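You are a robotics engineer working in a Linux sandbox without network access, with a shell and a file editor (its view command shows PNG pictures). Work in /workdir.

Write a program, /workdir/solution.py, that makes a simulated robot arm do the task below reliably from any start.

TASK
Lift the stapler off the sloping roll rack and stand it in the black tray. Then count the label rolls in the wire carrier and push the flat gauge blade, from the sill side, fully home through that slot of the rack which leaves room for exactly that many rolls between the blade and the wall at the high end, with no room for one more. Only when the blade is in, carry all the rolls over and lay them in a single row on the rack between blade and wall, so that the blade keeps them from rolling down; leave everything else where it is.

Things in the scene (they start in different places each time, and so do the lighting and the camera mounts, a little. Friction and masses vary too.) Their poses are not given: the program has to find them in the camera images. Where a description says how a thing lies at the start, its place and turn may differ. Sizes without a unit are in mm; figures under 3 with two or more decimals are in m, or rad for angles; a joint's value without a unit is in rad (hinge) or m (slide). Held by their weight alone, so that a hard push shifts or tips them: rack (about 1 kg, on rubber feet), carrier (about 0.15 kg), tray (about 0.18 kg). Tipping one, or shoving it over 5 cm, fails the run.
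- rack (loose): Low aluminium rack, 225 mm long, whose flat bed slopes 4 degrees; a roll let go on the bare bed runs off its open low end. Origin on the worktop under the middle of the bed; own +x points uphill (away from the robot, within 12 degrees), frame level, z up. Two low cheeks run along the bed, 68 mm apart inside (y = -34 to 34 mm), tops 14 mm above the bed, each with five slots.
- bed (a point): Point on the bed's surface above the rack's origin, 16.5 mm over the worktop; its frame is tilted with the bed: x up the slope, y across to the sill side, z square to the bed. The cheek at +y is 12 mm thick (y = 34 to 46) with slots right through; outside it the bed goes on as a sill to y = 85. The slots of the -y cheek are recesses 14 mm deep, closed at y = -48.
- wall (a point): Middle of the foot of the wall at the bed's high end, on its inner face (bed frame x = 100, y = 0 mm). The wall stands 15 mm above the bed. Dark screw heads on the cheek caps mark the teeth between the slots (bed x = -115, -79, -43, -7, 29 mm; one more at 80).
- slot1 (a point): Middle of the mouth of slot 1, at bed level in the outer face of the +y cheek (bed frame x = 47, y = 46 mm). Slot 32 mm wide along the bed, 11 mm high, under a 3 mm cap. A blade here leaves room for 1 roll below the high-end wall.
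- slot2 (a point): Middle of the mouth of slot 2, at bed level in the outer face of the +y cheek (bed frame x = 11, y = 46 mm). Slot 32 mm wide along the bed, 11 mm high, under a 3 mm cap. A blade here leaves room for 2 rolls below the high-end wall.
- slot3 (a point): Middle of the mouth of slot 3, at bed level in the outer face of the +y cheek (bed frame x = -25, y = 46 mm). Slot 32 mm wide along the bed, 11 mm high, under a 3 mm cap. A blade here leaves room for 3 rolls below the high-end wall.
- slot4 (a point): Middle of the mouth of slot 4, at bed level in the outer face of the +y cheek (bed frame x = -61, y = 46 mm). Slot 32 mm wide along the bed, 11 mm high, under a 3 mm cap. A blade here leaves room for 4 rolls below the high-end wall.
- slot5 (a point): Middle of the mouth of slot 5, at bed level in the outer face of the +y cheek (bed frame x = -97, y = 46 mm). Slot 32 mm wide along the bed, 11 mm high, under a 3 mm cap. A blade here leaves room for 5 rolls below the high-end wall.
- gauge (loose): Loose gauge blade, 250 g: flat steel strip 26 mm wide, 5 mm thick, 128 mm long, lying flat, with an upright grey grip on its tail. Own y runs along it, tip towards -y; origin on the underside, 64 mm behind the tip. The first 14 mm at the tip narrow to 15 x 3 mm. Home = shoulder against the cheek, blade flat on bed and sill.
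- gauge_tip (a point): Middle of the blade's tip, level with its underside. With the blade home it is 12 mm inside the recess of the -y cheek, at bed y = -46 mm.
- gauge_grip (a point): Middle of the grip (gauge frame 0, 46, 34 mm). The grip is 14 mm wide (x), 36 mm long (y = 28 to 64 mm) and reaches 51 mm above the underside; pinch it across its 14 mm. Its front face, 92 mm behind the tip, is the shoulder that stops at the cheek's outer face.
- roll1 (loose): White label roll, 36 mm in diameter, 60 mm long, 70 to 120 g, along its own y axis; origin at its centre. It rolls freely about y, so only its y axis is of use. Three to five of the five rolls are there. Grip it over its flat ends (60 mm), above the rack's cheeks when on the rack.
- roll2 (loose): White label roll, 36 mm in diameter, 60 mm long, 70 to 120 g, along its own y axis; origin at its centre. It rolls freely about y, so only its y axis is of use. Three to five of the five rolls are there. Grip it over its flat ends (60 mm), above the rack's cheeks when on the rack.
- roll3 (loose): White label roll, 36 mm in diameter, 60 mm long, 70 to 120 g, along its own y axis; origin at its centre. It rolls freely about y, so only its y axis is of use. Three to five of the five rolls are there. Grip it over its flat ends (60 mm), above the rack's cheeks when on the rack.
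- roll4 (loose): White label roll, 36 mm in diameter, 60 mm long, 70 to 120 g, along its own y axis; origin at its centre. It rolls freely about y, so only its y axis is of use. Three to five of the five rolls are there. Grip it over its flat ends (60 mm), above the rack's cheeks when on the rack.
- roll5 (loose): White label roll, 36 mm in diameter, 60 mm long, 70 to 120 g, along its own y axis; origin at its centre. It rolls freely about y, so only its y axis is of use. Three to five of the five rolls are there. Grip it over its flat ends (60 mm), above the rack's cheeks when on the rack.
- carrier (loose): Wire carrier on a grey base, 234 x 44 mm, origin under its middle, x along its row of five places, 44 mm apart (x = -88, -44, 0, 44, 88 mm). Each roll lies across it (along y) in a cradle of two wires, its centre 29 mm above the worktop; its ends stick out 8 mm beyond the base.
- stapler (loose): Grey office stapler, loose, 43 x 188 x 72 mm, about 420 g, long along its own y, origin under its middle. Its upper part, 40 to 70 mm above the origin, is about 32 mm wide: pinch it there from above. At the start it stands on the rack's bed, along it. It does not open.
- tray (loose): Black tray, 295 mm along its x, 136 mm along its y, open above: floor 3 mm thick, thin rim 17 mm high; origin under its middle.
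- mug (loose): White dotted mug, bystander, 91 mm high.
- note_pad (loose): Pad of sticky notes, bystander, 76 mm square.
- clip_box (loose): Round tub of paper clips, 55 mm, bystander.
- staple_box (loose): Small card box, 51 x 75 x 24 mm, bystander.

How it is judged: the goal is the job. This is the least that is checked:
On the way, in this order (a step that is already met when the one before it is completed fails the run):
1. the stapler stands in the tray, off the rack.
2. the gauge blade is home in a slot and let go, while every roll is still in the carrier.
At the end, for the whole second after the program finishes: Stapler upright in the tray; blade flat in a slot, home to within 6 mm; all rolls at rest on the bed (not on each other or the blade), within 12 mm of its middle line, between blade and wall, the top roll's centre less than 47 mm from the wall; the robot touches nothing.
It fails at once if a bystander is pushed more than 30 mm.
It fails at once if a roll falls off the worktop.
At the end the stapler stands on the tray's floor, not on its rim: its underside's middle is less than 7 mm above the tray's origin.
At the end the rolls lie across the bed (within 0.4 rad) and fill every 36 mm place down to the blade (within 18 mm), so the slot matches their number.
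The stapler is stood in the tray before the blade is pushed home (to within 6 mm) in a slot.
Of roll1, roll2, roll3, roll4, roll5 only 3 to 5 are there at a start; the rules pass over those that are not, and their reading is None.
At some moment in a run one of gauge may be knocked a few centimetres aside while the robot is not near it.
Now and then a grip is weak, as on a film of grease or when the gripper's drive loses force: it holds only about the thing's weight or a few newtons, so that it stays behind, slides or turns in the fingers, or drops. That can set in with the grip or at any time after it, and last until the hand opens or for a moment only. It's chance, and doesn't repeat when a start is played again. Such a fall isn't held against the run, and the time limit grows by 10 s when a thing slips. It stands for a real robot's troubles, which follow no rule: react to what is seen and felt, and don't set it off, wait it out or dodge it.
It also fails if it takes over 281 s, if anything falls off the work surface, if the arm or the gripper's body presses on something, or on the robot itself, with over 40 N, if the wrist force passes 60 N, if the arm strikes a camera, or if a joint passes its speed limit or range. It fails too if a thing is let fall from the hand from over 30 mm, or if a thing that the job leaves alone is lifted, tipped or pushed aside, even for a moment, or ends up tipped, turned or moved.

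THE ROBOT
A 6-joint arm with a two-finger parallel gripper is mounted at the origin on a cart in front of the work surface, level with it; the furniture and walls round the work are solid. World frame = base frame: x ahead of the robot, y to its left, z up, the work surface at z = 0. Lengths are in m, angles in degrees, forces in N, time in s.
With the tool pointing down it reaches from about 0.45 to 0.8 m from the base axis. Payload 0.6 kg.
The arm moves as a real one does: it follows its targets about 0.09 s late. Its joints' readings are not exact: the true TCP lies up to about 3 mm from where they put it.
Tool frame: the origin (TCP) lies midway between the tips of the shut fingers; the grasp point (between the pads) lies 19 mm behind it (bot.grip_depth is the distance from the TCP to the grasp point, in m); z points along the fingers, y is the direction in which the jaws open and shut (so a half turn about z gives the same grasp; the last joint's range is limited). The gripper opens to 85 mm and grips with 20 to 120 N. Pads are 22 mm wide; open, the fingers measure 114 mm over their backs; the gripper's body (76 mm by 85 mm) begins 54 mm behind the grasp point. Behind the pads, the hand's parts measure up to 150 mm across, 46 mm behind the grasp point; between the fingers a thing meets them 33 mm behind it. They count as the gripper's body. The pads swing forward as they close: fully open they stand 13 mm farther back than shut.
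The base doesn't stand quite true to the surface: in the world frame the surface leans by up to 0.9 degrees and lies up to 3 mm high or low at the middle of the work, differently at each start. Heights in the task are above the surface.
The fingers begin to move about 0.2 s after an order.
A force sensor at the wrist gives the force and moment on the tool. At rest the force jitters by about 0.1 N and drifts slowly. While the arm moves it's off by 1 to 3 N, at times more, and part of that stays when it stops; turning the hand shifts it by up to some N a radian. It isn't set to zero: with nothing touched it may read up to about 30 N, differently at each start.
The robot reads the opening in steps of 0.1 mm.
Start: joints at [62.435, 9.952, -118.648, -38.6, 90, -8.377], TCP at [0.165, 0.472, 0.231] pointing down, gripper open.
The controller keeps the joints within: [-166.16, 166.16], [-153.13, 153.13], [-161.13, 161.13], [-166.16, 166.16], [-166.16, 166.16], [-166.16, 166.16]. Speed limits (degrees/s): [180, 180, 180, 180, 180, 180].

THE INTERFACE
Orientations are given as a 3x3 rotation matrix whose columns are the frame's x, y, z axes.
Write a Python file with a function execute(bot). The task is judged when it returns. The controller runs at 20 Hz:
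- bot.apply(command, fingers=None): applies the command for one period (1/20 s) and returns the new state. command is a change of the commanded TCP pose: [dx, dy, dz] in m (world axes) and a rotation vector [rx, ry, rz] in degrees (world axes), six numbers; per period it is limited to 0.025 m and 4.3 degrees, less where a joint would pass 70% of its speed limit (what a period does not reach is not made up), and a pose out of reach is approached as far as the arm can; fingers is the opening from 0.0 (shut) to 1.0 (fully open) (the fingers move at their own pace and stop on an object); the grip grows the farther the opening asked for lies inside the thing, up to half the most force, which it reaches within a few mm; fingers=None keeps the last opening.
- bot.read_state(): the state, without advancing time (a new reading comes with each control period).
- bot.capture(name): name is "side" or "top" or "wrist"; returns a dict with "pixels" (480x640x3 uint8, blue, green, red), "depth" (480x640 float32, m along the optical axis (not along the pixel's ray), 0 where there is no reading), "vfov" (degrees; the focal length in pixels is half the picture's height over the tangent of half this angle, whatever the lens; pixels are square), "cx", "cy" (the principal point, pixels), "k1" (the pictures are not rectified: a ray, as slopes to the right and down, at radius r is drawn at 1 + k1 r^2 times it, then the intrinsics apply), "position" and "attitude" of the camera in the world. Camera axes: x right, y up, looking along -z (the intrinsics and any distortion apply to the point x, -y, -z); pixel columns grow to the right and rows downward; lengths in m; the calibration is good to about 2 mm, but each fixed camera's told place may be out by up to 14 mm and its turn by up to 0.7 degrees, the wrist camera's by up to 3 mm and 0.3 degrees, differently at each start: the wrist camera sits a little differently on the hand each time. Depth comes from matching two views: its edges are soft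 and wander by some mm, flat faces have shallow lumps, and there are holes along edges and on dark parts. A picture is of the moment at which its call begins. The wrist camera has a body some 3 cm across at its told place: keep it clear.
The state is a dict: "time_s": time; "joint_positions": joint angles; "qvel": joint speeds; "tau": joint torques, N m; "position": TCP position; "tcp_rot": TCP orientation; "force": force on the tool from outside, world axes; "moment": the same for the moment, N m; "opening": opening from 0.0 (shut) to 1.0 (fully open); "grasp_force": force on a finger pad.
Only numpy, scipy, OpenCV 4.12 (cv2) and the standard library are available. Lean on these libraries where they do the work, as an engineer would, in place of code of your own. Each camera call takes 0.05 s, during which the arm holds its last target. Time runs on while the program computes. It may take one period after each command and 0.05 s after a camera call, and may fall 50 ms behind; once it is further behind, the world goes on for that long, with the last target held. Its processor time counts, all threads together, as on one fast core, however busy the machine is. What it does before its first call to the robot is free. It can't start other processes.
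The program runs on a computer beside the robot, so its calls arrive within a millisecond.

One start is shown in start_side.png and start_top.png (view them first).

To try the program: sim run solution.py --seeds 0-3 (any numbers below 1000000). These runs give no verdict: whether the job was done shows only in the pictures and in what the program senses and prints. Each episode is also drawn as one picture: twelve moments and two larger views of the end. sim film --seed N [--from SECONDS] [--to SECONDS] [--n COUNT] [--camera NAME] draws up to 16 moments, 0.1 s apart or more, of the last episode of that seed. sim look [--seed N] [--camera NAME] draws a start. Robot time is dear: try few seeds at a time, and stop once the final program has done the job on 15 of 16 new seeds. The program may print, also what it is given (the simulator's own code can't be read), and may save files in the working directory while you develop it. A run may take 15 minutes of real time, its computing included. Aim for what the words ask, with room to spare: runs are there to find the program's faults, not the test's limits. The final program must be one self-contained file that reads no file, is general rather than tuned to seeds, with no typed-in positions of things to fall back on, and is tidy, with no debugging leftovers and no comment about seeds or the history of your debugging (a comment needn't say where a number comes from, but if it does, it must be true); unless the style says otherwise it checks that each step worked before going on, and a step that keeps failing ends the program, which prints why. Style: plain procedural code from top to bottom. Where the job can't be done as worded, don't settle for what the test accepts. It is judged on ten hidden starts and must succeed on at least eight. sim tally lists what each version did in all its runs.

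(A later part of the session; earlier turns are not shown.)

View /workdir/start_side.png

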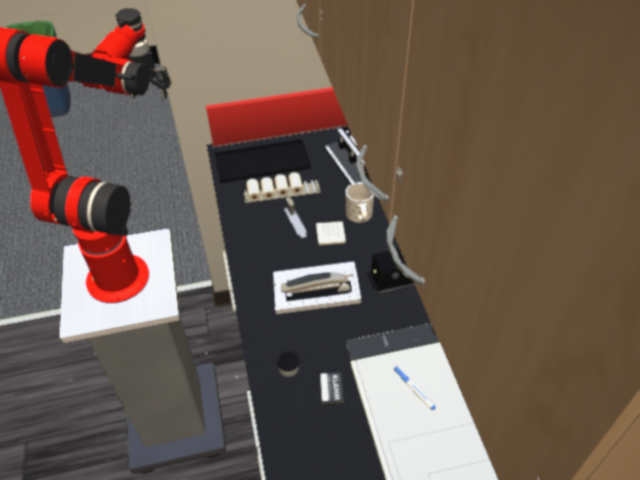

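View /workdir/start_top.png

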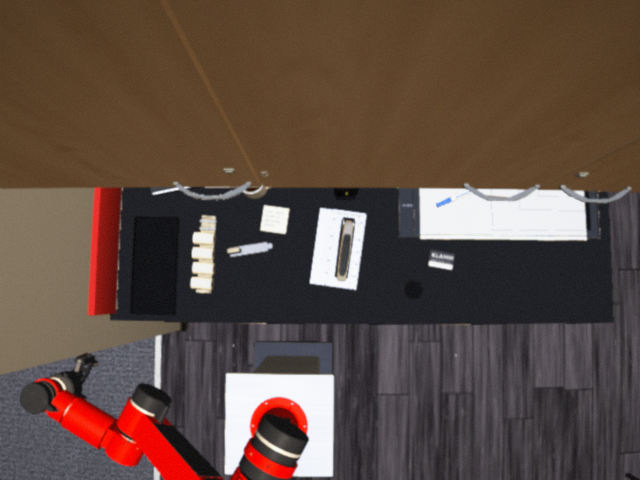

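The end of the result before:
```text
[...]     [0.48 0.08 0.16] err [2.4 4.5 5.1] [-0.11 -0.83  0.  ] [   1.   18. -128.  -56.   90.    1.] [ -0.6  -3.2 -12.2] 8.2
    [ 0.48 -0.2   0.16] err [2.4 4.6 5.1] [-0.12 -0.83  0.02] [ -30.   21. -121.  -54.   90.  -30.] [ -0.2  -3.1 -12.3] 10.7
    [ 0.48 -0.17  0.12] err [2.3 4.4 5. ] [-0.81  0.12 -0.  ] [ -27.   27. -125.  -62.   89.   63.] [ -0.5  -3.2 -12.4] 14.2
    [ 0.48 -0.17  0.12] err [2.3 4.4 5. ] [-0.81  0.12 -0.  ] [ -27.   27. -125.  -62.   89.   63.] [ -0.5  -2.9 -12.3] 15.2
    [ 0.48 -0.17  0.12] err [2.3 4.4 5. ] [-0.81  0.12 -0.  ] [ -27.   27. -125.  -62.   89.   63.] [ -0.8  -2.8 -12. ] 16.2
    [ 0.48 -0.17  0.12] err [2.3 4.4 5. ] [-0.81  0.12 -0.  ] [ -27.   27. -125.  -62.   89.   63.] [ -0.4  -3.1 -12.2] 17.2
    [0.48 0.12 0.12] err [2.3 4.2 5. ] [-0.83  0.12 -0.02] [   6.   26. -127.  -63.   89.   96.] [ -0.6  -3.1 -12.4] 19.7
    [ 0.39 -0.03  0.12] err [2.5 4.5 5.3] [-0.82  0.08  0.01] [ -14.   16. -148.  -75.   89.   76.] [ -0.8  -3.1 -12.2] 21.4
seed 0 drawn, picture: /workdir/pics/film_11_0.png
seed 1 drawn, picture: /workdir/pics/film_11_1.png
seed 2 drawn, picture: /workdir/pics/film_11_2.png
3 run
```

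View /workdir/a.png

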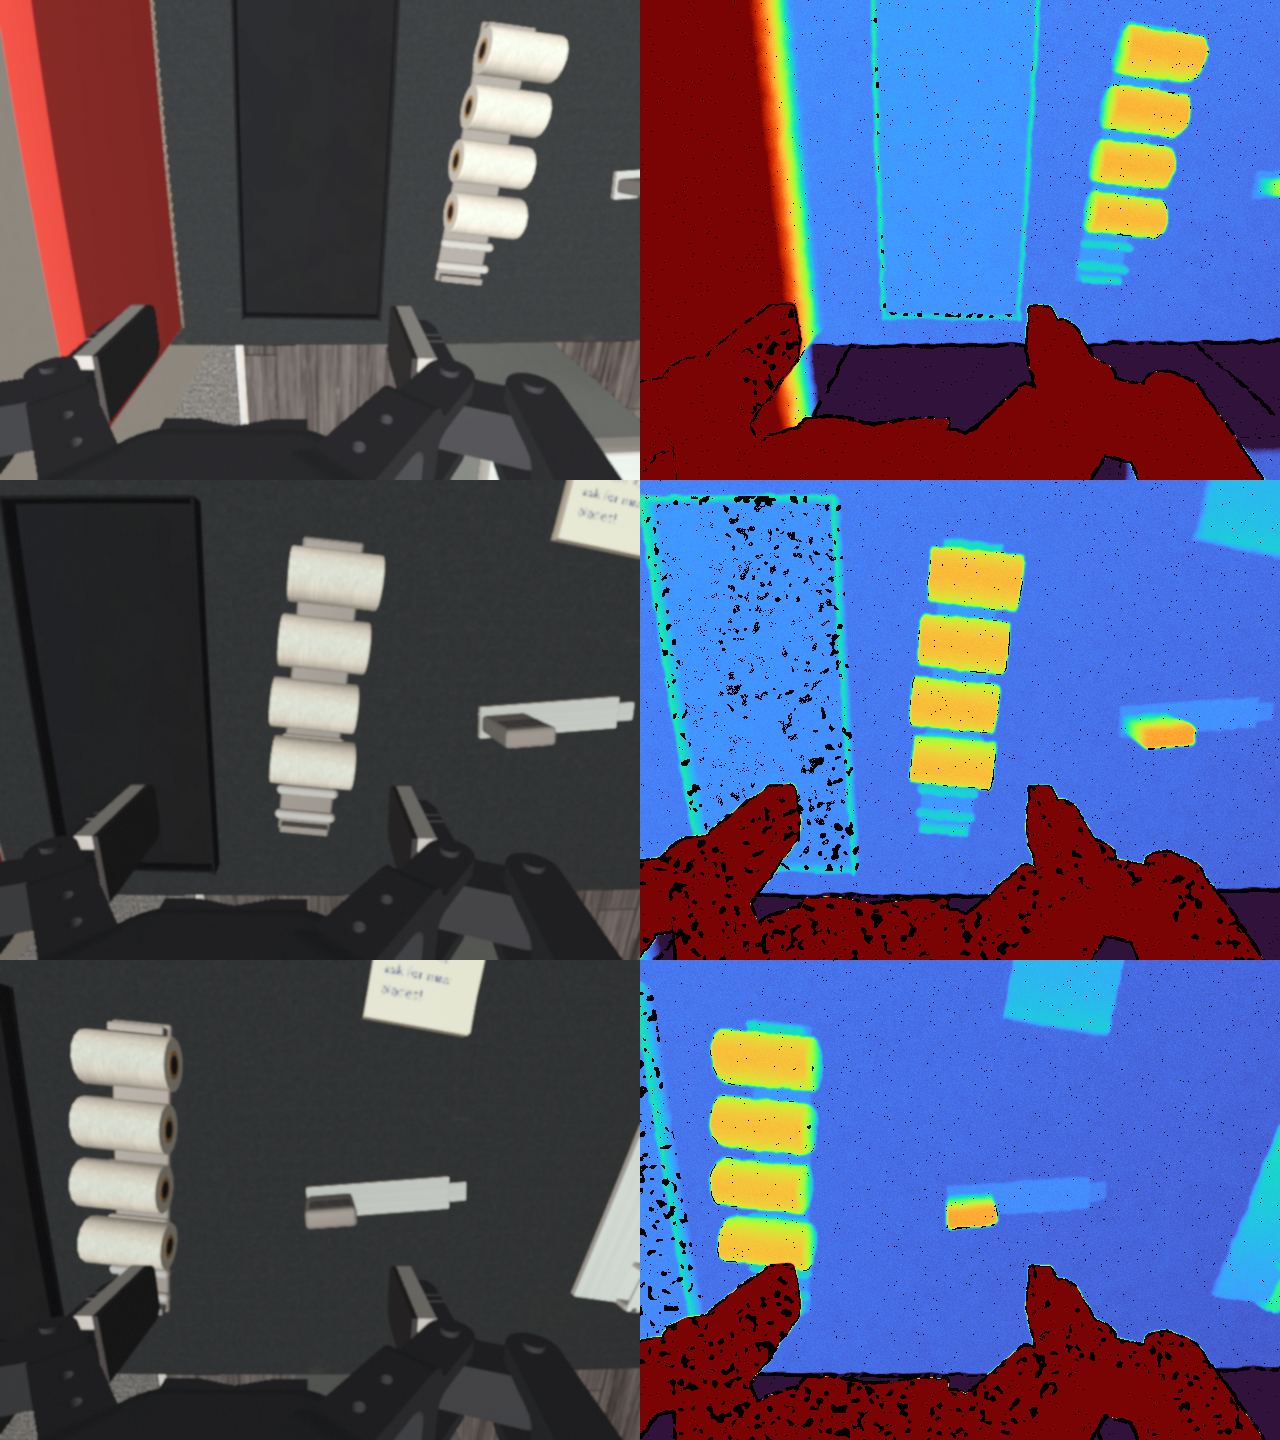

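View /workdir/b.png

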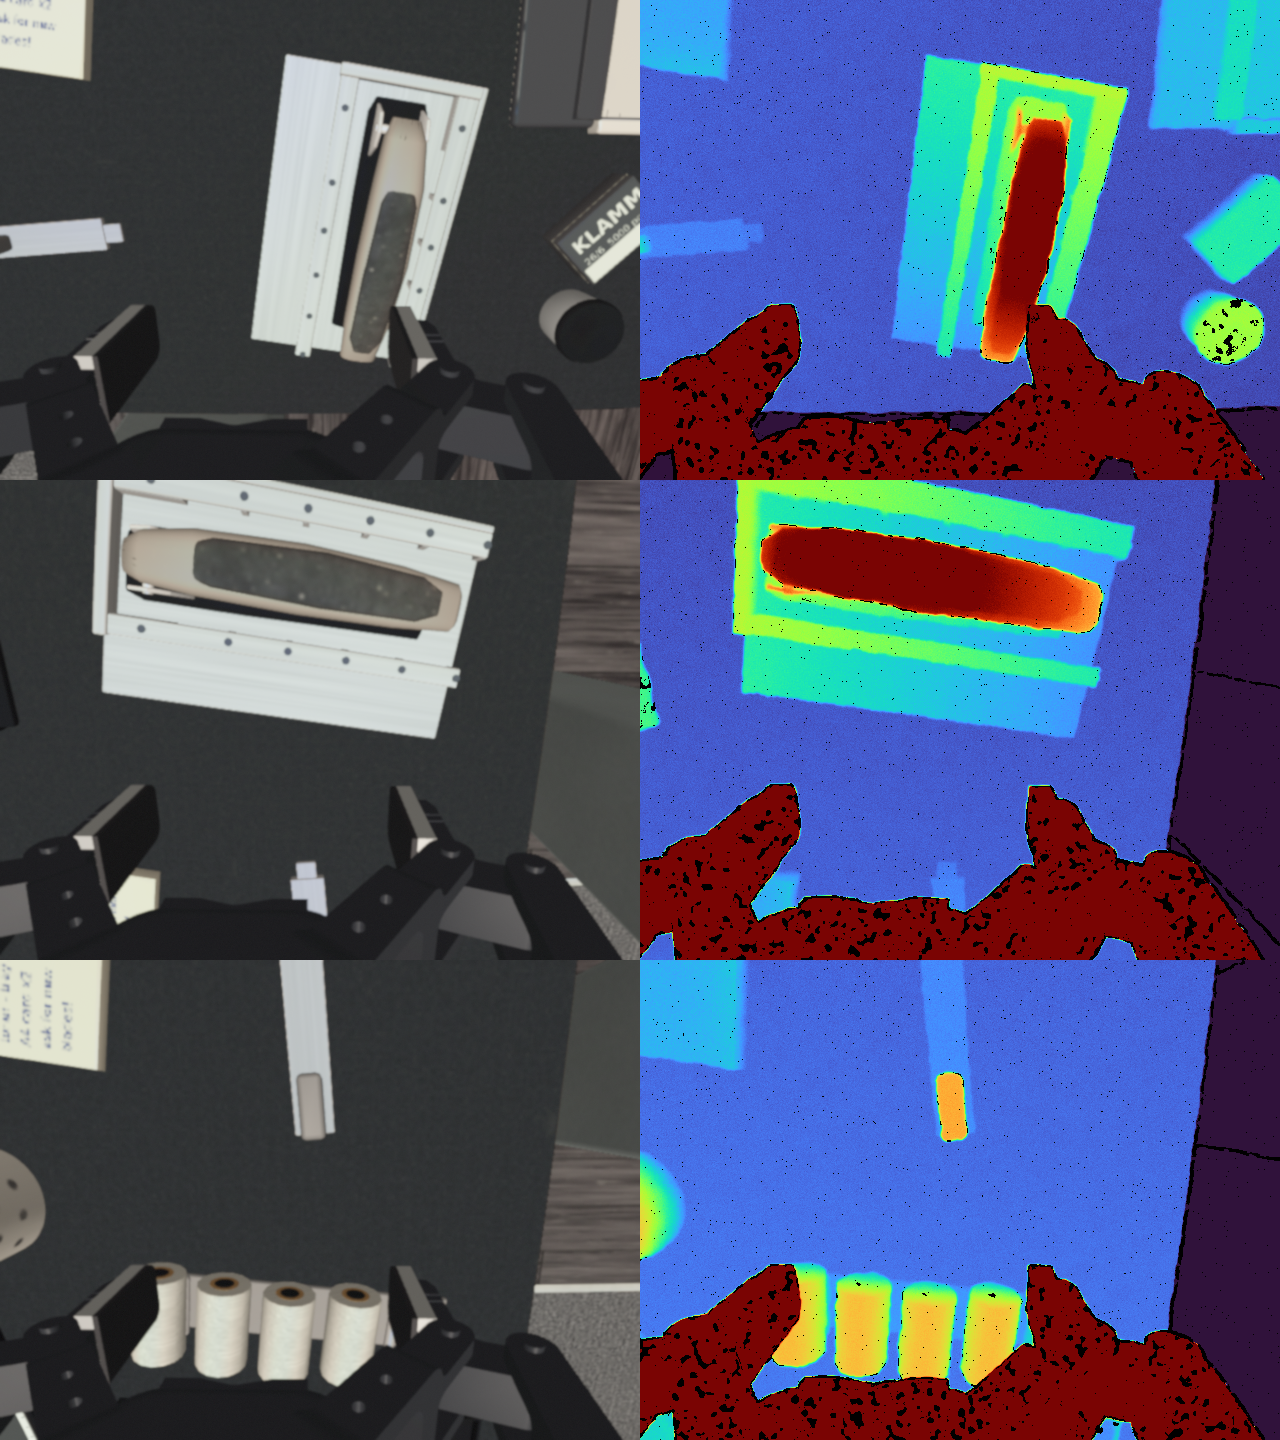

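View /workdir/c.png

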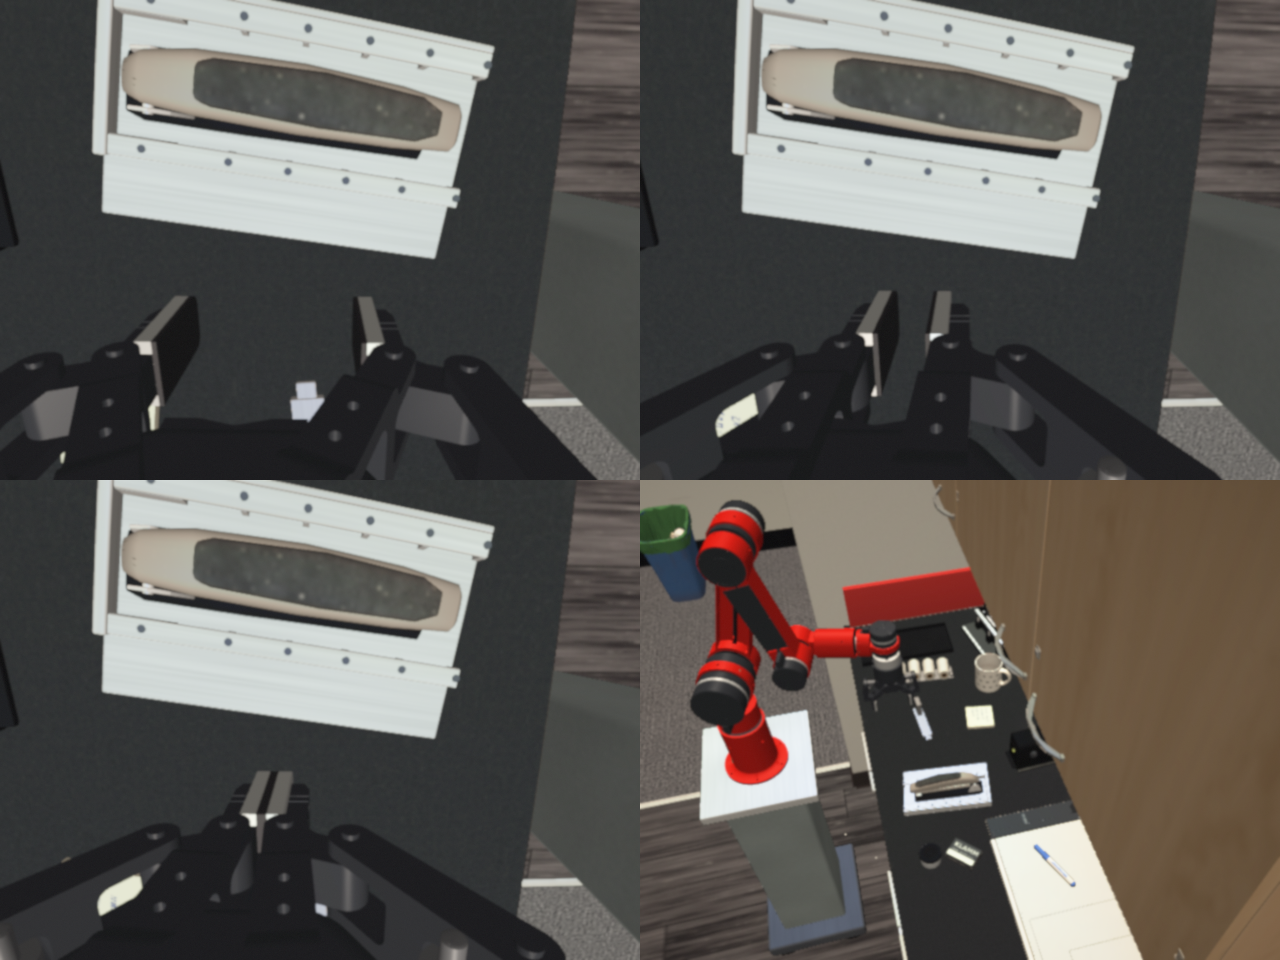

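```bash
cd /workdir; cat > v.py <<'E'
from lib import *
np.set_printoptions(suppress=True,precision=2,linewidth=150)
fs=sorted(glob.glob('data/s_*'))
for f in fs:
    d=pickle.load(open(f,'rb'))
    for n in ['tray','carrier','gauge','rack','rack90','gauge90']:
        c=d[n];s=c['s'];P=cloud(c)
        m=abs(P[...,2])<0.012
        Q=P[m]
        for t in (0.006,0.003,0.002,0.0015,0.0015):
            if t==0.006: k=np.array([0,0,np.median(Q[:,2])])
            A=np.c_[Q[:,0]-0.5,Q[:,1],np.ones(len(Q))]; i=abs(A@k-Q[:,2])<t; k=np.linalg.lstsq(A[i],Q[i,2],rcond=None)[0]
        print(n,1000*s['tcp_rot'].T@(c['position']-s['position']),'plane',np.degrees(k[:2]),k[2]*1000,'sd',(A@k-Q[:,2])[i].std()*1000)
        if n.startswith('rack'):
            g=cv2.cvtColor(c['pixels'],cv2.COLOR_BGR2GRAY)
            bh=cv2.morphologyEx(g,cv2.MORPH_BLACKHAT,np.ones((15,15)))
            N,L,st,ce=cv2.connectedComponentsWithStats((bh>45).astype(np.uint8))
            pts=[]
            for j in range(1,N):
                if 12<st[j,4]<120 and abs(st[j,2]-st[j,3])<3 and st[j,4]>0.6*st[j,2]*st[j,3]:
                    p=np.nanmean(P[L==j],0); h=p[2]-k@[p[0]-.5,p[1],1]
                    if .018<h<.042: pts.append(np.r_[p[:2],h])
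            pts=np.array(pts)*1000
            r=cv2.minAreaRect(pts[:,:2].astype(np.float32)); a=np.radians((r[2]+45)%90-45)
            q=(pts[:,:2]-r[0])@np.array([[np.cos(a),-np.sin(a)],[np.sin(a),np.cos(a)]])
            print(r); o=np.lexsort((q[:,0],q[:,1]>0)); print(np.c_[q,pts[:,2]][o].T)
    for n in ['rack90','f7','f2','f0']:
        c=d[n];s=c['s'];T=(cloud(c)-s['position'])@s['tcp_rot']*1000
        m=(T[...,2]>-35)&(T[...,2]<10)
        print(n,s['opening'],'tip z',np.percentile(T[m][:,2],[99,99.8]),'x',np.percentile(T[m][:,0],[50,90]),'y',np.percentile(T[m][:,1],[1,99]))
L=d['log']
print([ (round(s['time_s'],2),round(s['opening'],2),round(s['grasp_force'],1)) for c,s in L if 14.2<s['time_s']<18.5])
print(np.array([np.r_[(c-s['position'])*1000,s['force']] for c,s in L if 8.2<s['time_s']<10.7])[::2])
E
python3 v.py
```

```text
tray [  67.72   19.55 -143.53] plane [0.33 0.68] 1.8857400724958828 sd 0.8409997998228377
carrier [  67.74   19.56 -143.6 ] plane [0.2  0.69] 1.4245866184665228 sd 0.79972342141076
gauge [  67.75   19.59 -143.57] plane [0.17 0.3 ] 1.226254513673898 sd 0.6534495815594482
rack [  67.74   19.58 -143.62] plane [0.06 0.27] -0.35565065937865187 sd 0.6528192025565778
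((466.57196044921875, -253.98597717285156), (81.34593200683594, 194.95449829101562), 80.69579315185547)
[[-25.5  -23.08  10.45  12.42  46.43  48.07  97.48 -97.48 -61.42 -25.71  10.37  46.27  94.11  97.44]
 [-40.65 -34.17 -40.67 -34.12 -40.5  -33.5  -40.53  40.67  40.42  40.54  40.5   40.67  11.07  40.54]
 [ 28.13  19.91  30.71  22.83  33.24  26.6   37.12  22.31  25.99  28.25  30.71  33.49  37.53  36.94]]
rack90 [  67.75   19.59 -143.57] plane [0.01 0.47] 0.25741907694027855 sd 0.6311831102263693
((471.1537780761719, -251.71092224121094), (81.38310241699219, 201.38461303710938), 80.68199157714844)
[[ -65.27  -29.24  -28.11    6.76    7.19   42.68  100.69 -100.69  -65.38  -29.36    6.62   42.56   93.75]
 [ -40.69  -40.65  -33.59  -40.52  -33.84  -40.58  -10.55   40.69   40.45   40.48   40.54   40.51   40.69]
 [  25.75   28.24   21.05   30.79   22.15   33.38   40.95   23.38   25.58   28.09   30.9    33.45   36.62]]
gauge90 [  67.75   19.59 -143.57] plane [0.11 0.5 ] 0.8359065400001656 sd 0.6378791223794157
rack90 1.0001170960187353 tip z [3.07 7.64] x [3.32 9.51] y [-88.96  79.78]
f7 0.6992271662763465 tip z [5.66 9.59] x [4.96 9.58] y [-82.12  63.41]
f2 0.16925058548009367 tip z [6.46 9.57] x [5.82 9.7 ] y [-62.46  41.81]
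f0 0.0 tip z [4.05 8.35] x [7.89 9.79] y [-64.16  52.36]
tray [  67.72   19.57 -143.53] plane [-0.75  0.44] 2.055616760572985 sd 0.802759958887438
carrier [  67.74   19.58 -143.59] plane [-0.76  0.08] 2.9452690196265445 sd 0.7684161770669407
gauge [  67.75   19.59 -143.57] plane [-0.78 -0.15] 3.0768869608243006 sd 0.6491607438801785
rack [  67.73   19.58 -143.59] plane [-0.87 -0.18] 2.4212395490294805 sd 0.6472091128931652
((548.777099609375, -316.8493347167969), (158.70472717285156, 236.1551513671875), 10.584208488464355)
[[ -70.12  -79.35  -79.35  -43.52  -43.5   -41.61   -7.59   -7.44   28.33   28.41   28.66   79.25   79.35]
 [-118.08  118.08   37.     37.02  118.07   44.38   37.22  117.99  117.99   37.1    44.25   37.06  118.08]
 [  24.14   25.47   25.55   28.     28.1    23.83   30.7    30.58   33.12   33.09   27.59   36.65   36.79]]
rack90 [  67.75   19.58 -143.57] plane [-0.65 -0.1 ] 2.6203524856602365 sd 0.6288379380533498
((519.7733764648438, -244.7896728515625), (193.9246826171875, 80.96790313720703), 10.5639066696167)
[[-61.54 -60.85 -25.59 -25.41  10.24  46.21  96.96 -96.96 -61.55 -25.77  10.13  46.05  96.79]
 [-40.39 -33.74 -40.48 -33.92 -40.46 -40.48 -40.42  40.39  40.48  40.41  40.42  40.48  40.41]
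 [ 25.95  18.16  28.22  19.98  30.81  32.99  36.78  23.42  25.67  28.36  30.74  33.31  36.87]]
gauge90 [  67.74   19.59 -143.57] plane [-0.54 -0.06] 2.829516947967344 sd 0.6365893187987821
rack90 1.0001170960187353 tip z [3.86 8.7 ] x [ 4.18 10.7 ] y [-74.09  67.78]
f7 0.6992271662763465 tip z [5.34 9.06] x [ 6.17 10.77] y [-77.52  58.62]
f2 0.16925058548009367 tip z [4.42 9.08] x [ 7.11 10.73] y [-59.25  40.5 ]
f0 0.0 tip z [5.21 9.13] x [ 8.63 10.85] y [-61.47  38.16]
tray [  67.72   19.57 -143.53] plane [0.03 0.7 ] 4.492099871037702 sd 0.7469813500416285
carrier [  67.75   19.57 -143.59] plane [-0.02  0.65] 4.972687981718812 sd 0.6886165788709657
gauge [  67.75   19.58 -143.57] plane [-0.06  0.55] 5.340601579922184 sd 0.6542221308581816
rack [  67.75   19.58 -143.64] plane [-0.16  0.52] 5.544042873138667 sd 0.6485058388512291
((485.437744140625, -228.06655883789062), (81.41017150878906, 195.5401611328125), 79.18599700927734)
[[-97.77 -61.15 -25.23  10.71  46.63  97.77 -96.82 -61.29 -25.36  10.59  46.62  97.72]
 [-40.71 -40.43 -40.48 -40.65 -40.68 -40.71  40.71  40.47  40.55  40.58  40.53  40.63]
 [ 21.53  26.06  28.59  30.83  32.93  36.7   23.26  25.73  28.32  30.66  33.27  36.66]]
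rack90 [  67.75   19.58 -143.57] plane [0.21 0.41] 5.248988386943691 sd 0.6332129857160294
((492.8154296875, -227.2425994873047), (81.2820816040039, 206.90565490722656), 79.16226196289062)
[[-103.36  -68.07  -32.03    4.05   39.95   90.99 -103.45  -68.    -32.13  -31.32    3.8    39.81   90.78  103.45]
 [ -40.42  -40.61  -40.6   -40.64  -40.48  -40.55   40.64   40.58   40.57   34.94   40.64   40.61   40.58    6.78]
 [  23.34   25.76   28.3    30.59   33.35   36.88   23.15   25.53   28.29   20.33   30.83   33.32   36.97   38.4 ]]
gauge90 [  67.74   19.59 -143.57] plane [0.32 0.45] 5.511377548875544 sd 0.6379134838818917
rack90 1.0001170960187353 tip z [3.74 8.75] x [ 3.82 10.13] y [-75.4   75.11]
f7 0.6992271662763465 tip z [4.29 8.8 ] x [ 6.04 10.2 ] y [-84.38  65.82]
f2 0.16925058548009367 tip z [4.31 8.93] x [ 6.24 10.3 ] y [-61.36  41.45]
f0 0.0 tip z [5.64 9.05] x [ 8.85 10.39] y [-56.96  43.87]
[(14.3, 1.0, 0.0), (14.35, 1.0, 0.0), (14.4, 1.0, 0.0), (14.45, 1.0, 0.0), (14.5, 0.94, 0.0), (14.55, 0.86, 0.0), (14.6, 0.78, 0.0), (14.65, 0.71, 0.0), (14.7, 0.7, 0.0), (14.75, 0.7, 0.0), (14.8, 0.7, 0.0), (14.85, 0.7, 0.0), (14.9, 0.7, 0.0), (14.95, 0.7, 0.0), (15.0, 0.7, 0.0), (15.05, 0.7, 0.0), (15.1, 0.7, 0.0), (15.15, 0.7, 0.0), (15.2, 0.7, 0.0), (15.3, 0.7, 0.0), (15.35, 0.7, 0.0), (15.4, 0.7, 0.0), (15.45, 0.7, 0.0), (15.5, 0.63, 0.0), (15.55, 0.55, 0.0), (15.6, 0.46, 0.0), (15.65, 0.37, 0.0), (15.7, 0.28, 0.0), (15.75, 0.19, 0.0), (15.8, 0.17, 0.0), (15.85, 0.17, 0.0), (15.9, 0.17, 0.0), (15.95, 0.17, 0.0), (16.0, 0.17, 0.0), (16.05, 0.17, 0.0), (16.1, 0.17, 0.0), (16.15, 0.17, 0.0), (16.2, 0.17, 0.0), (16.3, 0.17, 0.0), (16.35, 0.17, 0.0), (16.4, 0.17, 0.0), (16.45, 0.17, 0.0), (16.5, 0.1, 0.0), (16.55, 0.02, 0.0), (16.6, 0.0, 0.0), (16.65, 0.0, 0.0), (16.7, 0.0, 0.0), (16.75, 0.0, 0.0), (16.8, 0.0, 0.0), (16.85, 0.0, 0.0), (16.9, 0.0, 0.0), (16.95, 0.0, 0.0), (17.0, 0.0, 0.0), (17.05, 0.0, 0.0), (17.1, 0.0, 0.0), (17.15, 0.0, 0.0), (17.2, 0.0, 0.0), (17.3, 0.0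, 0.0), (17.35, 0.0, 0.0), (17.4, 0.0, 0.0), (17.45, 0.0, 0.0), (17.5, 0.07, 0.0), (17.55, 0.16, 0.0), (17.6, 0.24, 0.0), (17.65, 0.33, 0.0), (17.7, 0.42, 0.0), (17.75, 0.51, 0.0), (17.8, 0.59, 0.0), (17.85, 0.68, 0.0), (17.9, 0.76, 0.0), (17.95, 0.85, 0.0), (18.0, 0.92, 0.0), (18.05, 0.99, 0.0), (18.1, 1.0, 0.0), (18.15, 1.0, 0.0), (18.2, 1.0, 0.0), (18.25, 1.0, 0.0), (18.3, 1.0, 0.0), (18.35, 1.0, 0.0), (18.4, 1.0, 0.0), (18.45, 1.0, 0.0)]
[[ -2.55  -4.82  -7.96   5.06   7.83 -14.28]
 [ -2.5   -6.94  -7.93   5.09   7.95 -14.45]
 [ -2.27 -10.6   -7.63   5.15   8.52 -14.63]
 [ -2.38 -13.62  -7.72   5.13   8.01 -14.73]
 [ -2.46 -16.26  -7.81   4.98   7.77 -14.3 ]
 [ -2.51 -18.59  -7.86   5.38   8.35 -14.77]
 [ -2.54 -20.71  -7.9    4.9    7.59 -14.79]
 [ -2.53 -22.4   -7.91   4.78   7.45 -13.88]
 [ -2.45 -23.54  -7.94   4.6    7.85 -14.49]
 [ -2.15 -24.19  -8.27   5.09   7.35 -15.03]
 [ -2.29 -24.09  -8.57   4.79   7.48 -14.97]
 [ -2.15 -23.45  -8.47   4.2    7.58 -13.6 ]
 [ -2.09 -22.2   -8.42   4.31   7.73 -14.3 ]
 [ -2.   -20.42  -8.35   6.1    7.   -13.31]
 [ -1.92 -18.13  -8.28   5.14   7.75 -14.57]
 [ -1.85 -15.43  -8.19   4.88   7.75 -14.38]
 [ -2.   -12.58  -8.03   4.39   7.91 -14.88]
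 [ -2.18  -9.52  -7.91   5.04   7.89 -14.83]
 [ -2.3   -6.31  -7.83   5.18   7.36 -14.42]
 [ -2.4   -4.98  -7.8    5.01   7.68 -14.49]
 [ -2.43  -5.04  -7.79   5.06   7.71 -14.34]
 [ -2.49  -5.05  -7.84   5.     8.02 -14.48]
 [ -2.54  -5.    -7.89   5.1    8.04 -14.3 ]
 [ -2.56  -4.96  -7.91   5.32   7.96 -14.18]]
```

```bash
cd /workdir; cat > v.py <<'E'
from lib import *
np.set_printoptions(suppress=True,precision=1,linewidth=170)
fs=sorted(glob.glob('data/s_*'))
rows=[]
for f in fs:
    d=pickle.load(open(f,'rb'))
    c=d['f0'];s=c['s'];T=(cloud(c)-s['position'])@s['tcp_rot']*1000
    sl=np.s_[270:400,200:340]
    up=lambda a:cv2.resize(a,None,fx=3,fy=3,interpolation=cv2.INTER_NEAREST)
    rows.append(np.hstack([up(cv2.convertScaleAbs(c['pixels'][sl],alpha=1.5)),up(zcol(T[sl][...,0],0,25)),up(zcol(T[sl][...,2],-60,10))]))
    g=c['pixels'].mean(2)
    cam=s['tcp_rot'].T@(c['position']-s['position'])*1000
    m=(T[...,2]>-30)&(T[...,2]<-8)&(abs(T[...,1])<15)&(abs(T[...,0]-11)<6)
    print(np.percentile(T[m],[1,10,50,90,99],axis=0).T)
    col=int(np.median(np.where(m)[1]))+10
    print(np.c_[np.arange(284,350,2),T[284:350:2,col],g[284:350:2,col]].T)
    print(np.c_[T[312,col-40:col+24:2],g[312,col-40:col+24:2]].T)
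cv2.imwrite('a.png',np.vstack(rows))
E
python3 v.py
```

View /workdir/a.png

```text
[[  5.1   5.4   9.    9.8  10.2]
 [-11.7  -9.5   2.2  11.4  14. ]
 [-29.8 -28.1 -20.6 -11.5  -8.5]]
[[284.  286.  288.  290.  292.  294.  296.  298.  300.  302.  304.  306.  308.  310.  312.  314.  316.  318.  320.  322.  324.  326.  328.  330.  332.  334.  336.
  338.  340.  342.  344.  346.  348. ]
 [-39.8 -40.6 -41.3   nan   8.3   9.6   9.7   9.9   9.8   9.8   9.9   9.5   9.3   9.4   9.7   9.4   9.9   9.9   9.3   9.8   9.5   9.4   9.2   9.1   9.6  10.8  12.
   12.    nan  11.9  11.5  11.1  10.2]
 [-10.   -9.9  -9.7   nan   4.    4.6   4.8   5.    5.2   5.3   5.5   5.6   5.7   5.9   6.1   6.2   6.4   6.6   6.6   6.9   6.9   7.    7.1   7.2   7.5   7.8   8.2
    8.3   nan   8.5   8.5   8.5   8.5]
 [126.7 124.7 122.7   nan  -2.5  -7.5  -9.7 -11.9 -13.5 -15.3 -17.2 -17.9 -19.2 -20.9 -23.2 -24.1 -26.5 -28.1 -28.2 -30.6 -31.3 -32.5 -33.5 -34.5 -36.8 -40.2 -43.5
  -44.7   nan -46.6 -47.  -47.4 -47. ]
 [ 52.   52.3  50.7  60.3  91.3  98.   98.3  97.7  97.   98.3  98.7  98.   98.3  98.   98.   97.   98.   98.   98.   97.7  97.7  96.   95.   92.3  87.3  50.   29.7
   30.   29.3  38.3  80.7  89.3  67.7]]
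[[  6.3   5.4   6.3   8.    8.9   9.5   9.5   8.8   9.5   9.2   9.7   9.8   9.8   9.7   9.6   9.6   9.3   9.9   9.6   9.6   9.7   9.8   9.2   6.7   6.    6.3   5.4
    5.6   5.3   5.1   5.4   5.6]
 [ -9.   -8.7  -7.6  -6.1  -5.   -4.1  -3.4  -3.   -2.1  -1.5  -0.6   0.1   0.7   1.4   2.    2.7   3.3   4.1   4.7   5.4   6.1   6.8   7.4   7.5   8.1   8.9   9.5
   10.2  10.9  11.6  12.4  13.1]
 [-16.2 -14.4 -16.1 -19.7 -21.6 -22.8 -22.8 -21.4 -22.9 -22.1 -23.1 -23.4 -23.4 -23.2 -22.9 -22.9 -22.4 -23.5 -22.9 -22.8 -23.2 -23.4 -22.1 -16.9 -15.4 -16.2 -14.1
  -14.5 -14.1 -13.5 -14.2 -14.6]
 [ 29.   30.   51.7  89.3  98.   99.   98.   98.   97.3  95.   68.7  27.7  27.   25.3  42.3  85.   97.   99.   99.   98.   98.   96.7  91.7  71.3  36.   29.7  30.3
   31.   31.3  29.7  31.3  29.7]]
[[  5.7   6.3  10.   10.9  11.3]
 [-14.3 -11.7   0.3   9.2  11.7]
 [-29.8 -28.2 -20.7 -11.9  -8.5]]
[[284.  286.  288.  290.  292.  294.  296.  298.  300.  302.  304.  306.  308.  310.  312.  314.  316.  318.  320.  322.  324.  326.  328.  330.  332.  334.  336.
  338.  340.  342.  344.  346.  348. ]
 [-37.3 -39.1 -37.5  -1.6  10.5  10.9  11.3  10.9  10.6  11.   10.   10.8  10.5  10.6  10.4  10.3  10.5  10.3   9.9  10.    9.7   9.6   9.    8.   11.7  13.6  13.3
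   13.4  13.3  12.8  12.3  12.2  11.9]
 [-13.7 -13.8 -12.9  -1.5   2.4   2.7   3.    3.1   3.2   3.5   3.5   3.9   4.    4.2   4.3   4.4   4.6   4.8   4.8   5.    5.1   5.2   5.2   5.1   6.1   6.7   6.8
    6.9   7.    7.    7.    7.1   7.2]
 [120.4 120.9 113.2  23.3  -7.7 -10.7 -13.4 -14.3 -15.3 -17.8 -17.5 -20.8 -21.8 -23.4 -24.7 -26.  -27.7 -28.9 -29.5 -31.1 -31.8 -33.  -33.2 -32.6 -40.7 -45.2 -45.9
  -47.1 -48.1 -48.2 -48.5 -49.4 -49.8]
 [ 56.3  56.3  62.7 111.7 129.  129.  129.7 129.3 129.3 129.3 129.3 129.7 130.  129.  128.3 128.  126.7 121.7 119.3 113.3 108.  104.3  99.7  92.7  61.   41.3  41.
   41.3  43.3  59.7  65.7  57.7  42.3]]
[[  6.6   6.9   8.8  10.5  10.3   9.8  10.2  10.7  10.7  10.6  11.   10.3  10.2  10.8  10.9  10.2  10.3  10.8  10.6  11.   10.4  10.5   8.9   6.5   6.6   6.7   6.6
    6.    7.    6.6   7.    6.6]
 [-11.  -10.1  -8.5  -7.   -6.5  -6.   -5.2  -4.3  -3.6  -3.   -2.2  -1.8  -1.1  -0.3   0.4   0.9   1.6   2.4   3.    3.8   4.3   5.    5.3   5.4   6.1   6.9   7.5
    8.1   9.    9.7  10.4  11.1]
 [-16.8 -17.5 -21.3 -24.9 -24.4 -23.5 -24.3 -25.3 -25.3 -25.1 -25.9 -24.5 -24.3 -25.4 -25.6 -24.3 -24.5 -25.4 -25.1 -25.8 -24.7 -24.8 -21.6 -16.4 -16.8 -17.  -16.8
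  -15.4 -17.6 -16.7 -17.5 -16.8]
 [ 43.7  83.  124.7 129.7 130.3 129.3 130.  129.7 123.3  80.   37.7  36.   36.7  63.7 118.3 129.3 129.7 130.  130.  129.3 128.3 118.7  96.   57.   43.   43.3  43.7
   42.7  43.   44.   43.3  43.7]]
[[  5.3   5.8   9.6  10.4  10.8]
 [-11.2  -8.7   2.9  12.3  14.6]
 [-29.9 -28.3 -20.8 -11.7  -8.5]]
[[284.  286.  288.  290.  292.  294.  296.  298.  300.  302.  304.  306.  308.  310.  312.  314.  316.  318.  320.  322.  324.  326.  328.  330.  332.  334.  336.
  338.  340.  342.  344.  346.  348. ]
 [-38.  -39.7 -41.1 -37.8   1.4   9.7   9.9  10.7  10.4  10.   10.5  10.4  10.   10.6  10.4  10.5  10.4  10.6  10.5  10.6  10.3  10.   10.1  10.3   9.3   9.6  11.2
   11.6  12.5  11.8  11.7  11.7  11.6]
 [ -8.1  -8.1  -8.1  -7.    3.1   5.3   5.6   5.9   6.    6.1   6.4   6.5   6.6   6.8   6.9   7.1   7.2   7.4   7.5   7.7   7.7   7.8   7.9   8.1   8.    8.2   8.6
    8.8   9.1   9.    9.1   9.2   9.3]
 [122.1 122.4 122.1 110.4  13.7  -7.8 -10.2 -13.7 -14.8 -15.7 -18.6 -19.9 -20.6 -23.4 -24.6 -26.4 -27.6 -29.3 -30.7 -32.2 -33.  -33.7 -35.2 -36.9 -36.2 -38.1 -42.1
  -43.9 -46.7 -46.5 -47.5 -48.5 -49.3]
 [ 45.7  46.7  48.7  62.3  96.7 103.  103.  103.3 102.7 102.7 102.7 103.  103.3 103.3 102.7 102.7 102.7 102.  102.7 102.  102.3 102.  102.  101.3  98.7  66.7  33.
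   32.   31.3  34.3  49.3  60.3  53.7]]
[[  nan   6.3   6.6   9.1   9.9   9.7  10.1  10.4   9.9  10.   10.2  10.   10.3   9.7  10.5  10.4  10.5  10.5  10.    9.9  10.4  10.5  10.    6.5   nan   nan   nan
    6.2   6.1   6.1   6.1   6. ]
 [  nan  -7.5  -6.7  -5.   -3.9  -3.3  -2.5  -1.8  -1.3  -0.5   0.2   0.8   1.6   2.1   3.    3.6   4.3   5.    5.5   6.2   6.9   7.6   8.2   8.2   nan   nan   nan
   11.   11.7  12.4  13.2  13.9]
 [  nan -16.3 -16.7 -22.  -23.7 -23.3 -24.1 -24.6 -23.5 -23.9 -24.1 -23.8 -24.5 -23.2 -24.9 -24.6 -24.9 -24.7 -23.8 -23.6 -24.6 -24.9 -23.9 -16.5   nan   nan   nan
  -15.9 -15.6 -15.7 -15.7 -15.5]
 [ 31.7  36.7  76.7 100.7 102.7 102.7 103.  103.3 102.7  92.   47.3  27.   26.   29.7  64.7  98.7 103.  103.  103.  103.7 102.7 103.   97.7  64.3  33.7  32.3  32.
   31.7  33.   32.3  30.   30.7]]
```

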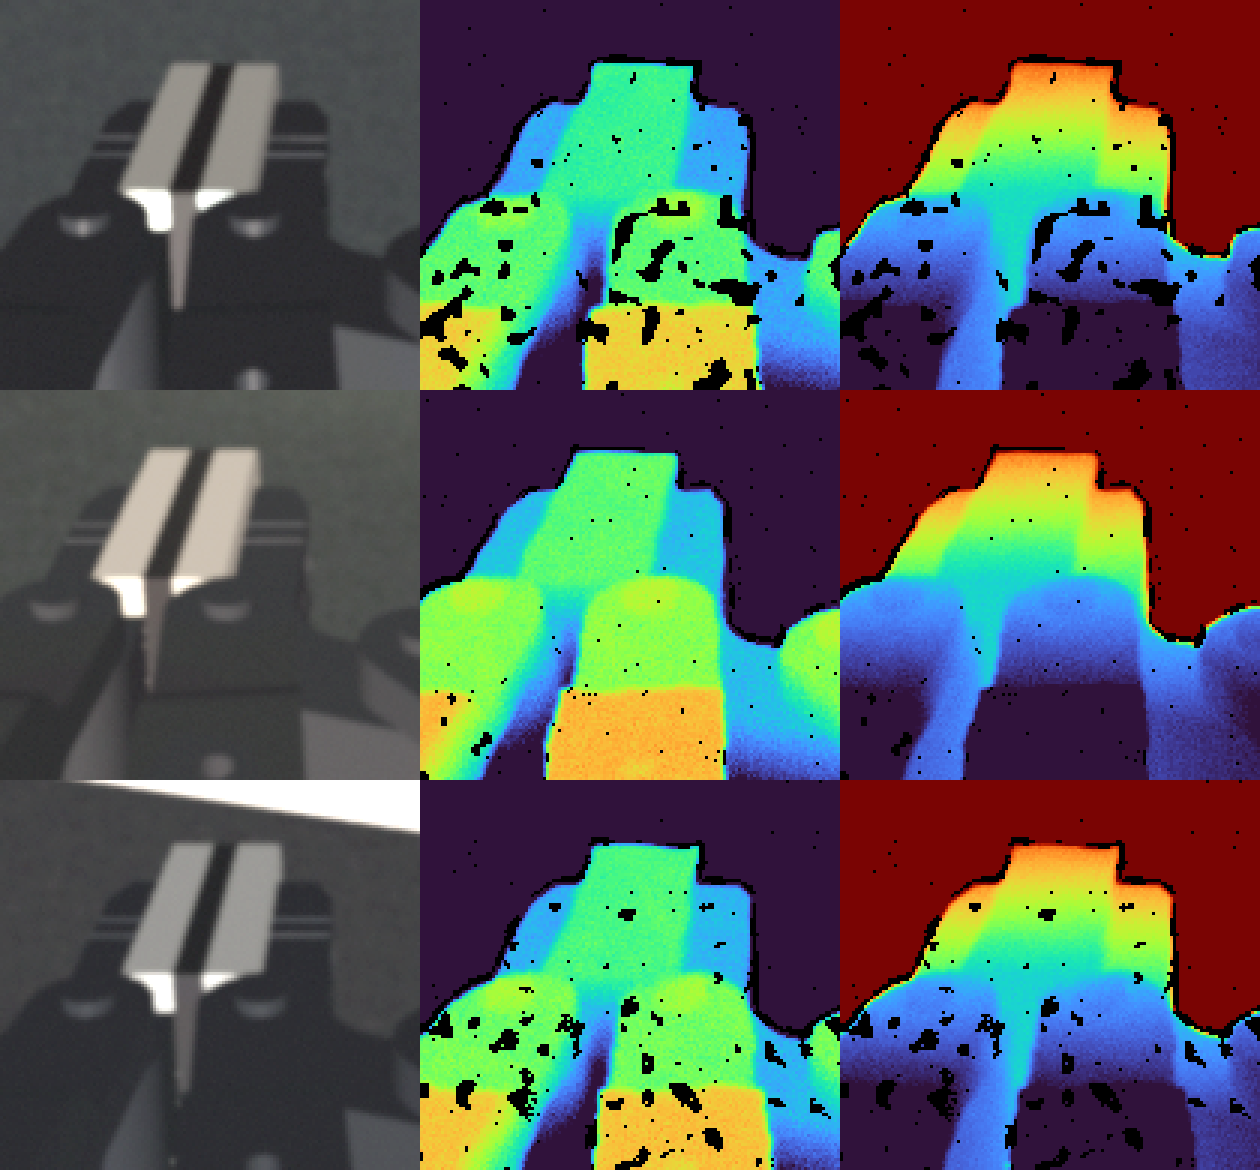

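```bash
cd /workdir; python3 - <<'E'
s=open('survey.py').read()
i=s.index("    D['top']=")
s=s[:i]+'''    move([0.18,0.41,0.23],cmd[1])
    cmd[0]=bot.read_state()['position'].copy(); cmd[1]=bot.read_state()['tcp_rot'].copy()
    move([0.33,0.33,0.2],down(10))
    for f in (0,0.7):
        move([0.37,-0.04+0.3*0,0.1] if 0 else [0.42,-0.04,0.1],down(0),f=f); snap('a%s'%f)
        move([0.42,-0.04,0.012],down(0),f=f); snap('b%s'%f)
        f0=bot.read_state()['force']; out=[]
        for i in range(120):
            s=bot.apply([0,0,-0.0004,0,0,0],f); cmd[0][2]-=0.0004; out.append([cmd[0][2]*1000,s['position'][2]*1000,(s['force']-f0)[2]])
            if out[-1][2]>5: break
        for i in range(5):
            s=bot.apply([0]*6,f); out.append([cmd[0][2]*1000,s['position'][2]*1000,(s['force']-f0)[2]])
        print(np.round(out[-16:],1).T, np.std([o[2] for o in out[:15]]))
        move([0.42,-0.04,0.1],down(0),f=f)
    pickle.dump(D,open('data/t_%d.pkl'%(time.time()*1000),'wb'))
'''
s=s.replace("def down","np.set_printoptions(suppress=True,linewidth=170)\ndef down")
open('touch.py','w').write(s)
E
sim run touch.py --seeds 0-1; cat > v.py <<'E'
from lib import *
np.set_printoptions(suppress=True,precision=1,linewidth=170)
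for f in sorted(glob.glob('data/t_*')):
    d=pickle.load(open(f,'rb'))
    for n in d:
        P=cloud(d[n]); m=(np.hypot(P[...,0]-.44,P[...,1]+.04)<.03)&(P[...,2]<0.009); print(n,np.median(P[m][:,2])*1000)
d=pickle.load(open(sorted(glob.glob('data/s_*'))[0],'rb'))
P=cloud(d['rack90']); m=(P[...,2]>0.045)&(P[...,2]<0.1)&(P[...,1]<-0.2); Q=P[m]*1000
r=cv2.minAreaRect(Q[:,:2].astype(np.float32)); print(r); a=np.radians((r[2]+45)%90-45)
q=(Q[:,:2]-r[0])@np.array([[np.cos(a),-np.sin(a)],[np.sin(a),np.cos(a)]])
for x in range(-90,91,10):
    k=abs(q[:,0]-x)<3
    if k.any(): print(x,(np.percentile(Q[k,2],97)-16.5-0.07*x).round(1),np.percentile(q[k,1],[1,99]))
E
python3 v.py
```

```text
seed 0: ran (17.9 s)
  peaks (forces smoothed over 0.04 s; joint_speed as a share of its limit): {'wrist_N': 18.21, 'joint_speed': 0.37}
  printed:
    [0.18 0.41 0.23] err [2.3 4.4 7.2] [ 0.93 -0.48 -0.01] [  57.    2. -126.  -38.   90.  -14.] [  4.4   8.5 -14.8] 1.0
    [0.33 0.33 0.2 ] err [0.1 0.4 0.8] [-0.   -0.11  0.01] [  36.    9. -128.  -47.   90.   26.] [  5.    7.9 -14.4] 3.5
    [ 0.42 -0.04  0.1 ] err [0.2 0.4 0.7] [-0.03 -0.11  0.03] [ -15.   25. -144.  -79.   90.  -15.] [  4.9   7.9 -14.8] 6.7
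    [ 0.42  -0.04   0.012] err [0.5 0.2 0.9] [-0.04 -0.16 -0.  ] [ -15.   49. -144. -103.   90.  -15.] [  5.    8.  -14.6] 7.9
    [[ 4.8  4.4  4.   3.6  3.2  2.8  2.4  2.   1.6  1.2  0.8  0.8  0.8  0.8  0.8  0.8]
     [ 6.1  5.7  5.3  4.9  4.5  4.1  3.7  3.3  2.9  2.7  2.7  2.7  2.7  2.7  2.7  2.7]
     [-0.1 -0.   0.1  0.2  0.1  0.1  0.2  0.   0.3  3.3 10.8 14.1 16.6 15.9 16.5 16.2]] 0.2367518362905012
    [ 0.42 -0.04  0.1 ] err [-0.1  0.3  0.4] [-0.01 -0.06 -0.  ] [ -15.   25. -144.  -79.   90.  -15.] [  4.9   7.9 -14.6] 10.8
    [ 0.42 -0.04  0.1 ] err [0.2 0.4 0.7] [-0.02 -0.1   0.01] [ -15.   25. -144.  -79.   90.  -15.] [  5.2   7.9 -14.4] 11.8
    [ 0.42  -0.04   0.012] err [0.6 0.3 1. ] [-0.04 -0.16  0.02] [ -15.   49. -144. -103.   90.  -15.] [  5.    7.7 -14.4] 13.1
    [[ 0.4 -0.  -0.4 -0.8 -1.2 -1.6 -2.  -2.4 -2.8 -3.2 -3.6 -3.6 -3.6 -3.6 -3.6 -3.6]
     [ 1.7  1.3  0.9  0.5  0.1 -0.3 -0.7 -1.1 -1.5 -1.9 -2.2 -2.2 -2.2 -2.2 -2.2 -2.2]
     [ 0.4  0.5  0.3  0.4  0.4  0.3  0.3  0.3  0.1  0.2  5.2  8.9  9.9  9.8 10.   9.8]] 0.2069274877549003
    [ 0.42 -0.04  0.1 ] err [-0.1  0.3  0.4] [-0.02 -0.07 -0.01] [ -15.   25. -144.  -79.   90.  -15.] [  5.    7.7 -14.3] 16.6
seed 1: ran (18.25 s)
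  peaks (forces smoothed over 0.04 s; joint_speed as a share of its limit): {'wrist_N': 18.84, 'joint_speed': 0.37}
  printed:
    [0.18 0.41 0.23] err [0.8 1.4 3.8] [ 0.53 -0.27 -0.  ] [  57.    2. -127.  -39.   90.  -14.] [ 1.3 -8.  -3.4] 1.0
    [0.33 0.33 0.2 ] err [-0.   0.   0.3] [ 0.   -0.05  0.  ] [  36.    9. -128.  -47.   90.   26.] [ 0.9 -7.8 -3.5] 3.5
    [ 0.42 -0.04  0.1 ] err [0.1 0.1 0.3] [-0.01 -0.05  0.02] [ -15.   25. -144.  -79.   90.  -15.] [ 0.6 -7.7 -3.7] 6.7
    [ 0.42  -0.04   0.012] err [ 0.4 -0.2  0.5] [-0.02 -0.09 -0.01] [ -15.   49. -144. -103.   90.  -15.] [ 0.7 -8.  -3.6] 7.9
    [[ 3.6  3.2  2.8  2.4  2.   1.6  1.2  0.8  0.4 -0.  -0.4 -0.4 -0.4 -0.4 -0.4 -0.4]
     [ 4.5  4.1  3.7  3.3  2.9  2.5  2.1  1.7  1.3  1.2  1.1  1.1  1.1  1.1  1.1  1.1]
     [ 0.2 -0.   0.   0.3  0.1  0.2  0.2  0.1 -0.1  4.4 10.7 15.2 16.5 16.9 16.6 16.9]] 0.2025097640741204
    [ 0.42 -0.04  0.1 ] err [-0.2  0.1 -0.1] [0.   0.01 0.01] [ -15.   25. -144.  -79.   90.  -15.] [ 0.8 -8.3 -3.8] 11.0
    [ 0.42 -0.04  0.1 ] err [-0.   0.   0.2] [-0.01 -0.04  0.01] [ -15.   25. -144.  -79.   90.  -15.] [ 0.6 -8.1 -3.7] 11.9
    [ 0.42  -0.04   0.012] err [ 0.4 -0.1  0.6] [-0.02 -0.1   0.01] [ -15.   49. -144. -103.   90.  -15.] [ 0.6 -8.3 -3.5] 13.2
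    [[-1.2 -1.6 -2.  -2.4 -2.8 -3.2 -3.6 -4.  -4.4 -4.8 -5.2 -5.2 -5.2 -5.2 -5.2 -5.2]
     [-0.3 -0.7 -1.1 -1.5 -1.9 -2.3 -2.7 -3.1 -3.5 -3.8 -3.9 -3.9 -3.9 -3.9 -3.9 -3.9]
     [-0.1 -0.1  0.  -0.   0.1 -0.2 -0.3 -0.3 -0.3  3.5  7.4 11.1 12.3 12.4 12.4 12.4]] 0.16303979440014083
    [ 0.42 -0.04  0.1 ] err [-0.2 -0.  -0. ] [ 0.   -0.   -0.02] [ -15.   25. -144.  -79.   90.  -15.] [ 0.4 -8.2 -3.6] 16.9
seed 0 drawn, picture: /workdir/pics/film_13_0.png
seed 1 drawn, picture: /workdir/pics/film_13_1.png
2 run
a0 3.1838207546971695
b0 2.474522744152108
a0.7 3.195756263982677
b0.7 2.50822395743068
a0 4.790666067859939
b0 4.3358401287336426
a0.7 4.795122621740116
b0.7 4.331042933155171
((479.4044494628906, -253.22650146484375), (38.08641815185547, 187.72979736328125), 81.98783874511719)
-90 45.4 [-9.4 14.8]
-80 51.2 [-10.6  16.6]
-70 56.3 [-12.3  16.8]
-60 59.2 [-12.5  17.8]
-50 61.6 [-13.5  17.5]
-40 64.2 [-14.3  17.5]
-30 66.8 [-13.9  17.7]
-20 69.4 [-14.9  17.4]
-10 69.8 [-14.6  18. ]
0 70.1 [-13.8  18.6]
10 70.1 [-13.8  17.7]
20 70.3 [-14.4  16.9]
30 70.6 [-14.7  16.5]
40 68.8 [-13.5  16.8]
50 66.2 [-14.6  15.7]
60 62.6 [-15.   15.7]
70 59.1 [-14.   17.9]
80 50.4 [-14.9  18.9]
90 35.0 [-15.9  17.4]
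```

```bash
cd /workdir; cat > v.py <<'E'
from lib import *
np.set_printoptions(suppress=True,precision=1,linewidth=170)
for f,n in [(f,'a0') for f in sorted(glob.glob('data/t_*'))]+[(f,'f0') for f in sorted(glob.glob('data/s_*'))]:
    c=pickle.load(open(f,'rb'))[n];s=c['s'];T=(cloud(c)-s['position'])@s['tcp_rot']*1000;g=c['pixels'].mean(2)
    m=(abs(T[...,2]+20)<8)&(abs(T[...,1])<4)&(abs(T[...,0]-11)<6)
    x=np.median(T[m][:,0])
    face=(abs(T[...,2]+20)<8)&(abs(T[...,1])<15)&(abs(T[...,0]-x)<1.5)
    y=np.percentile(T[face][:,1],[5,95]).mean()
    seam=face&(abs(T[...,1]-y)<5); dark=seam&(g<np.percentile(g[seam],[5,90]).mean())
    st=(abs(T[...,2]+15)<25)&(abs(T[...,1]-y)<6)&(abs(T[...,0]-x)<1.5)
    print(round(x,2),round(y,2),T[dark][:,1].mean().round(2),np.percentile(T[st][:,2],[3,50,90,97,99]))
E
python3 v.py
```

```text
10.66 -1.26 -1.61 [-39.3 -26.7 -12.3  -8.9  -7.4]
10.06 1.67 1.27 [-39.4 -26.3 -10.9  -7.6  -4.7]
9.55 1.03 0.89 [-38.5 -25.8 -10.   -6.9  -4.9]
10.64 -1.13 -1.63 [-39.3 -26.8 -12.1  -8.5  -5.4]
10.09 1.7 1.36 [-39.5 -27.2 -11.7  -8.2  -5.3]
```

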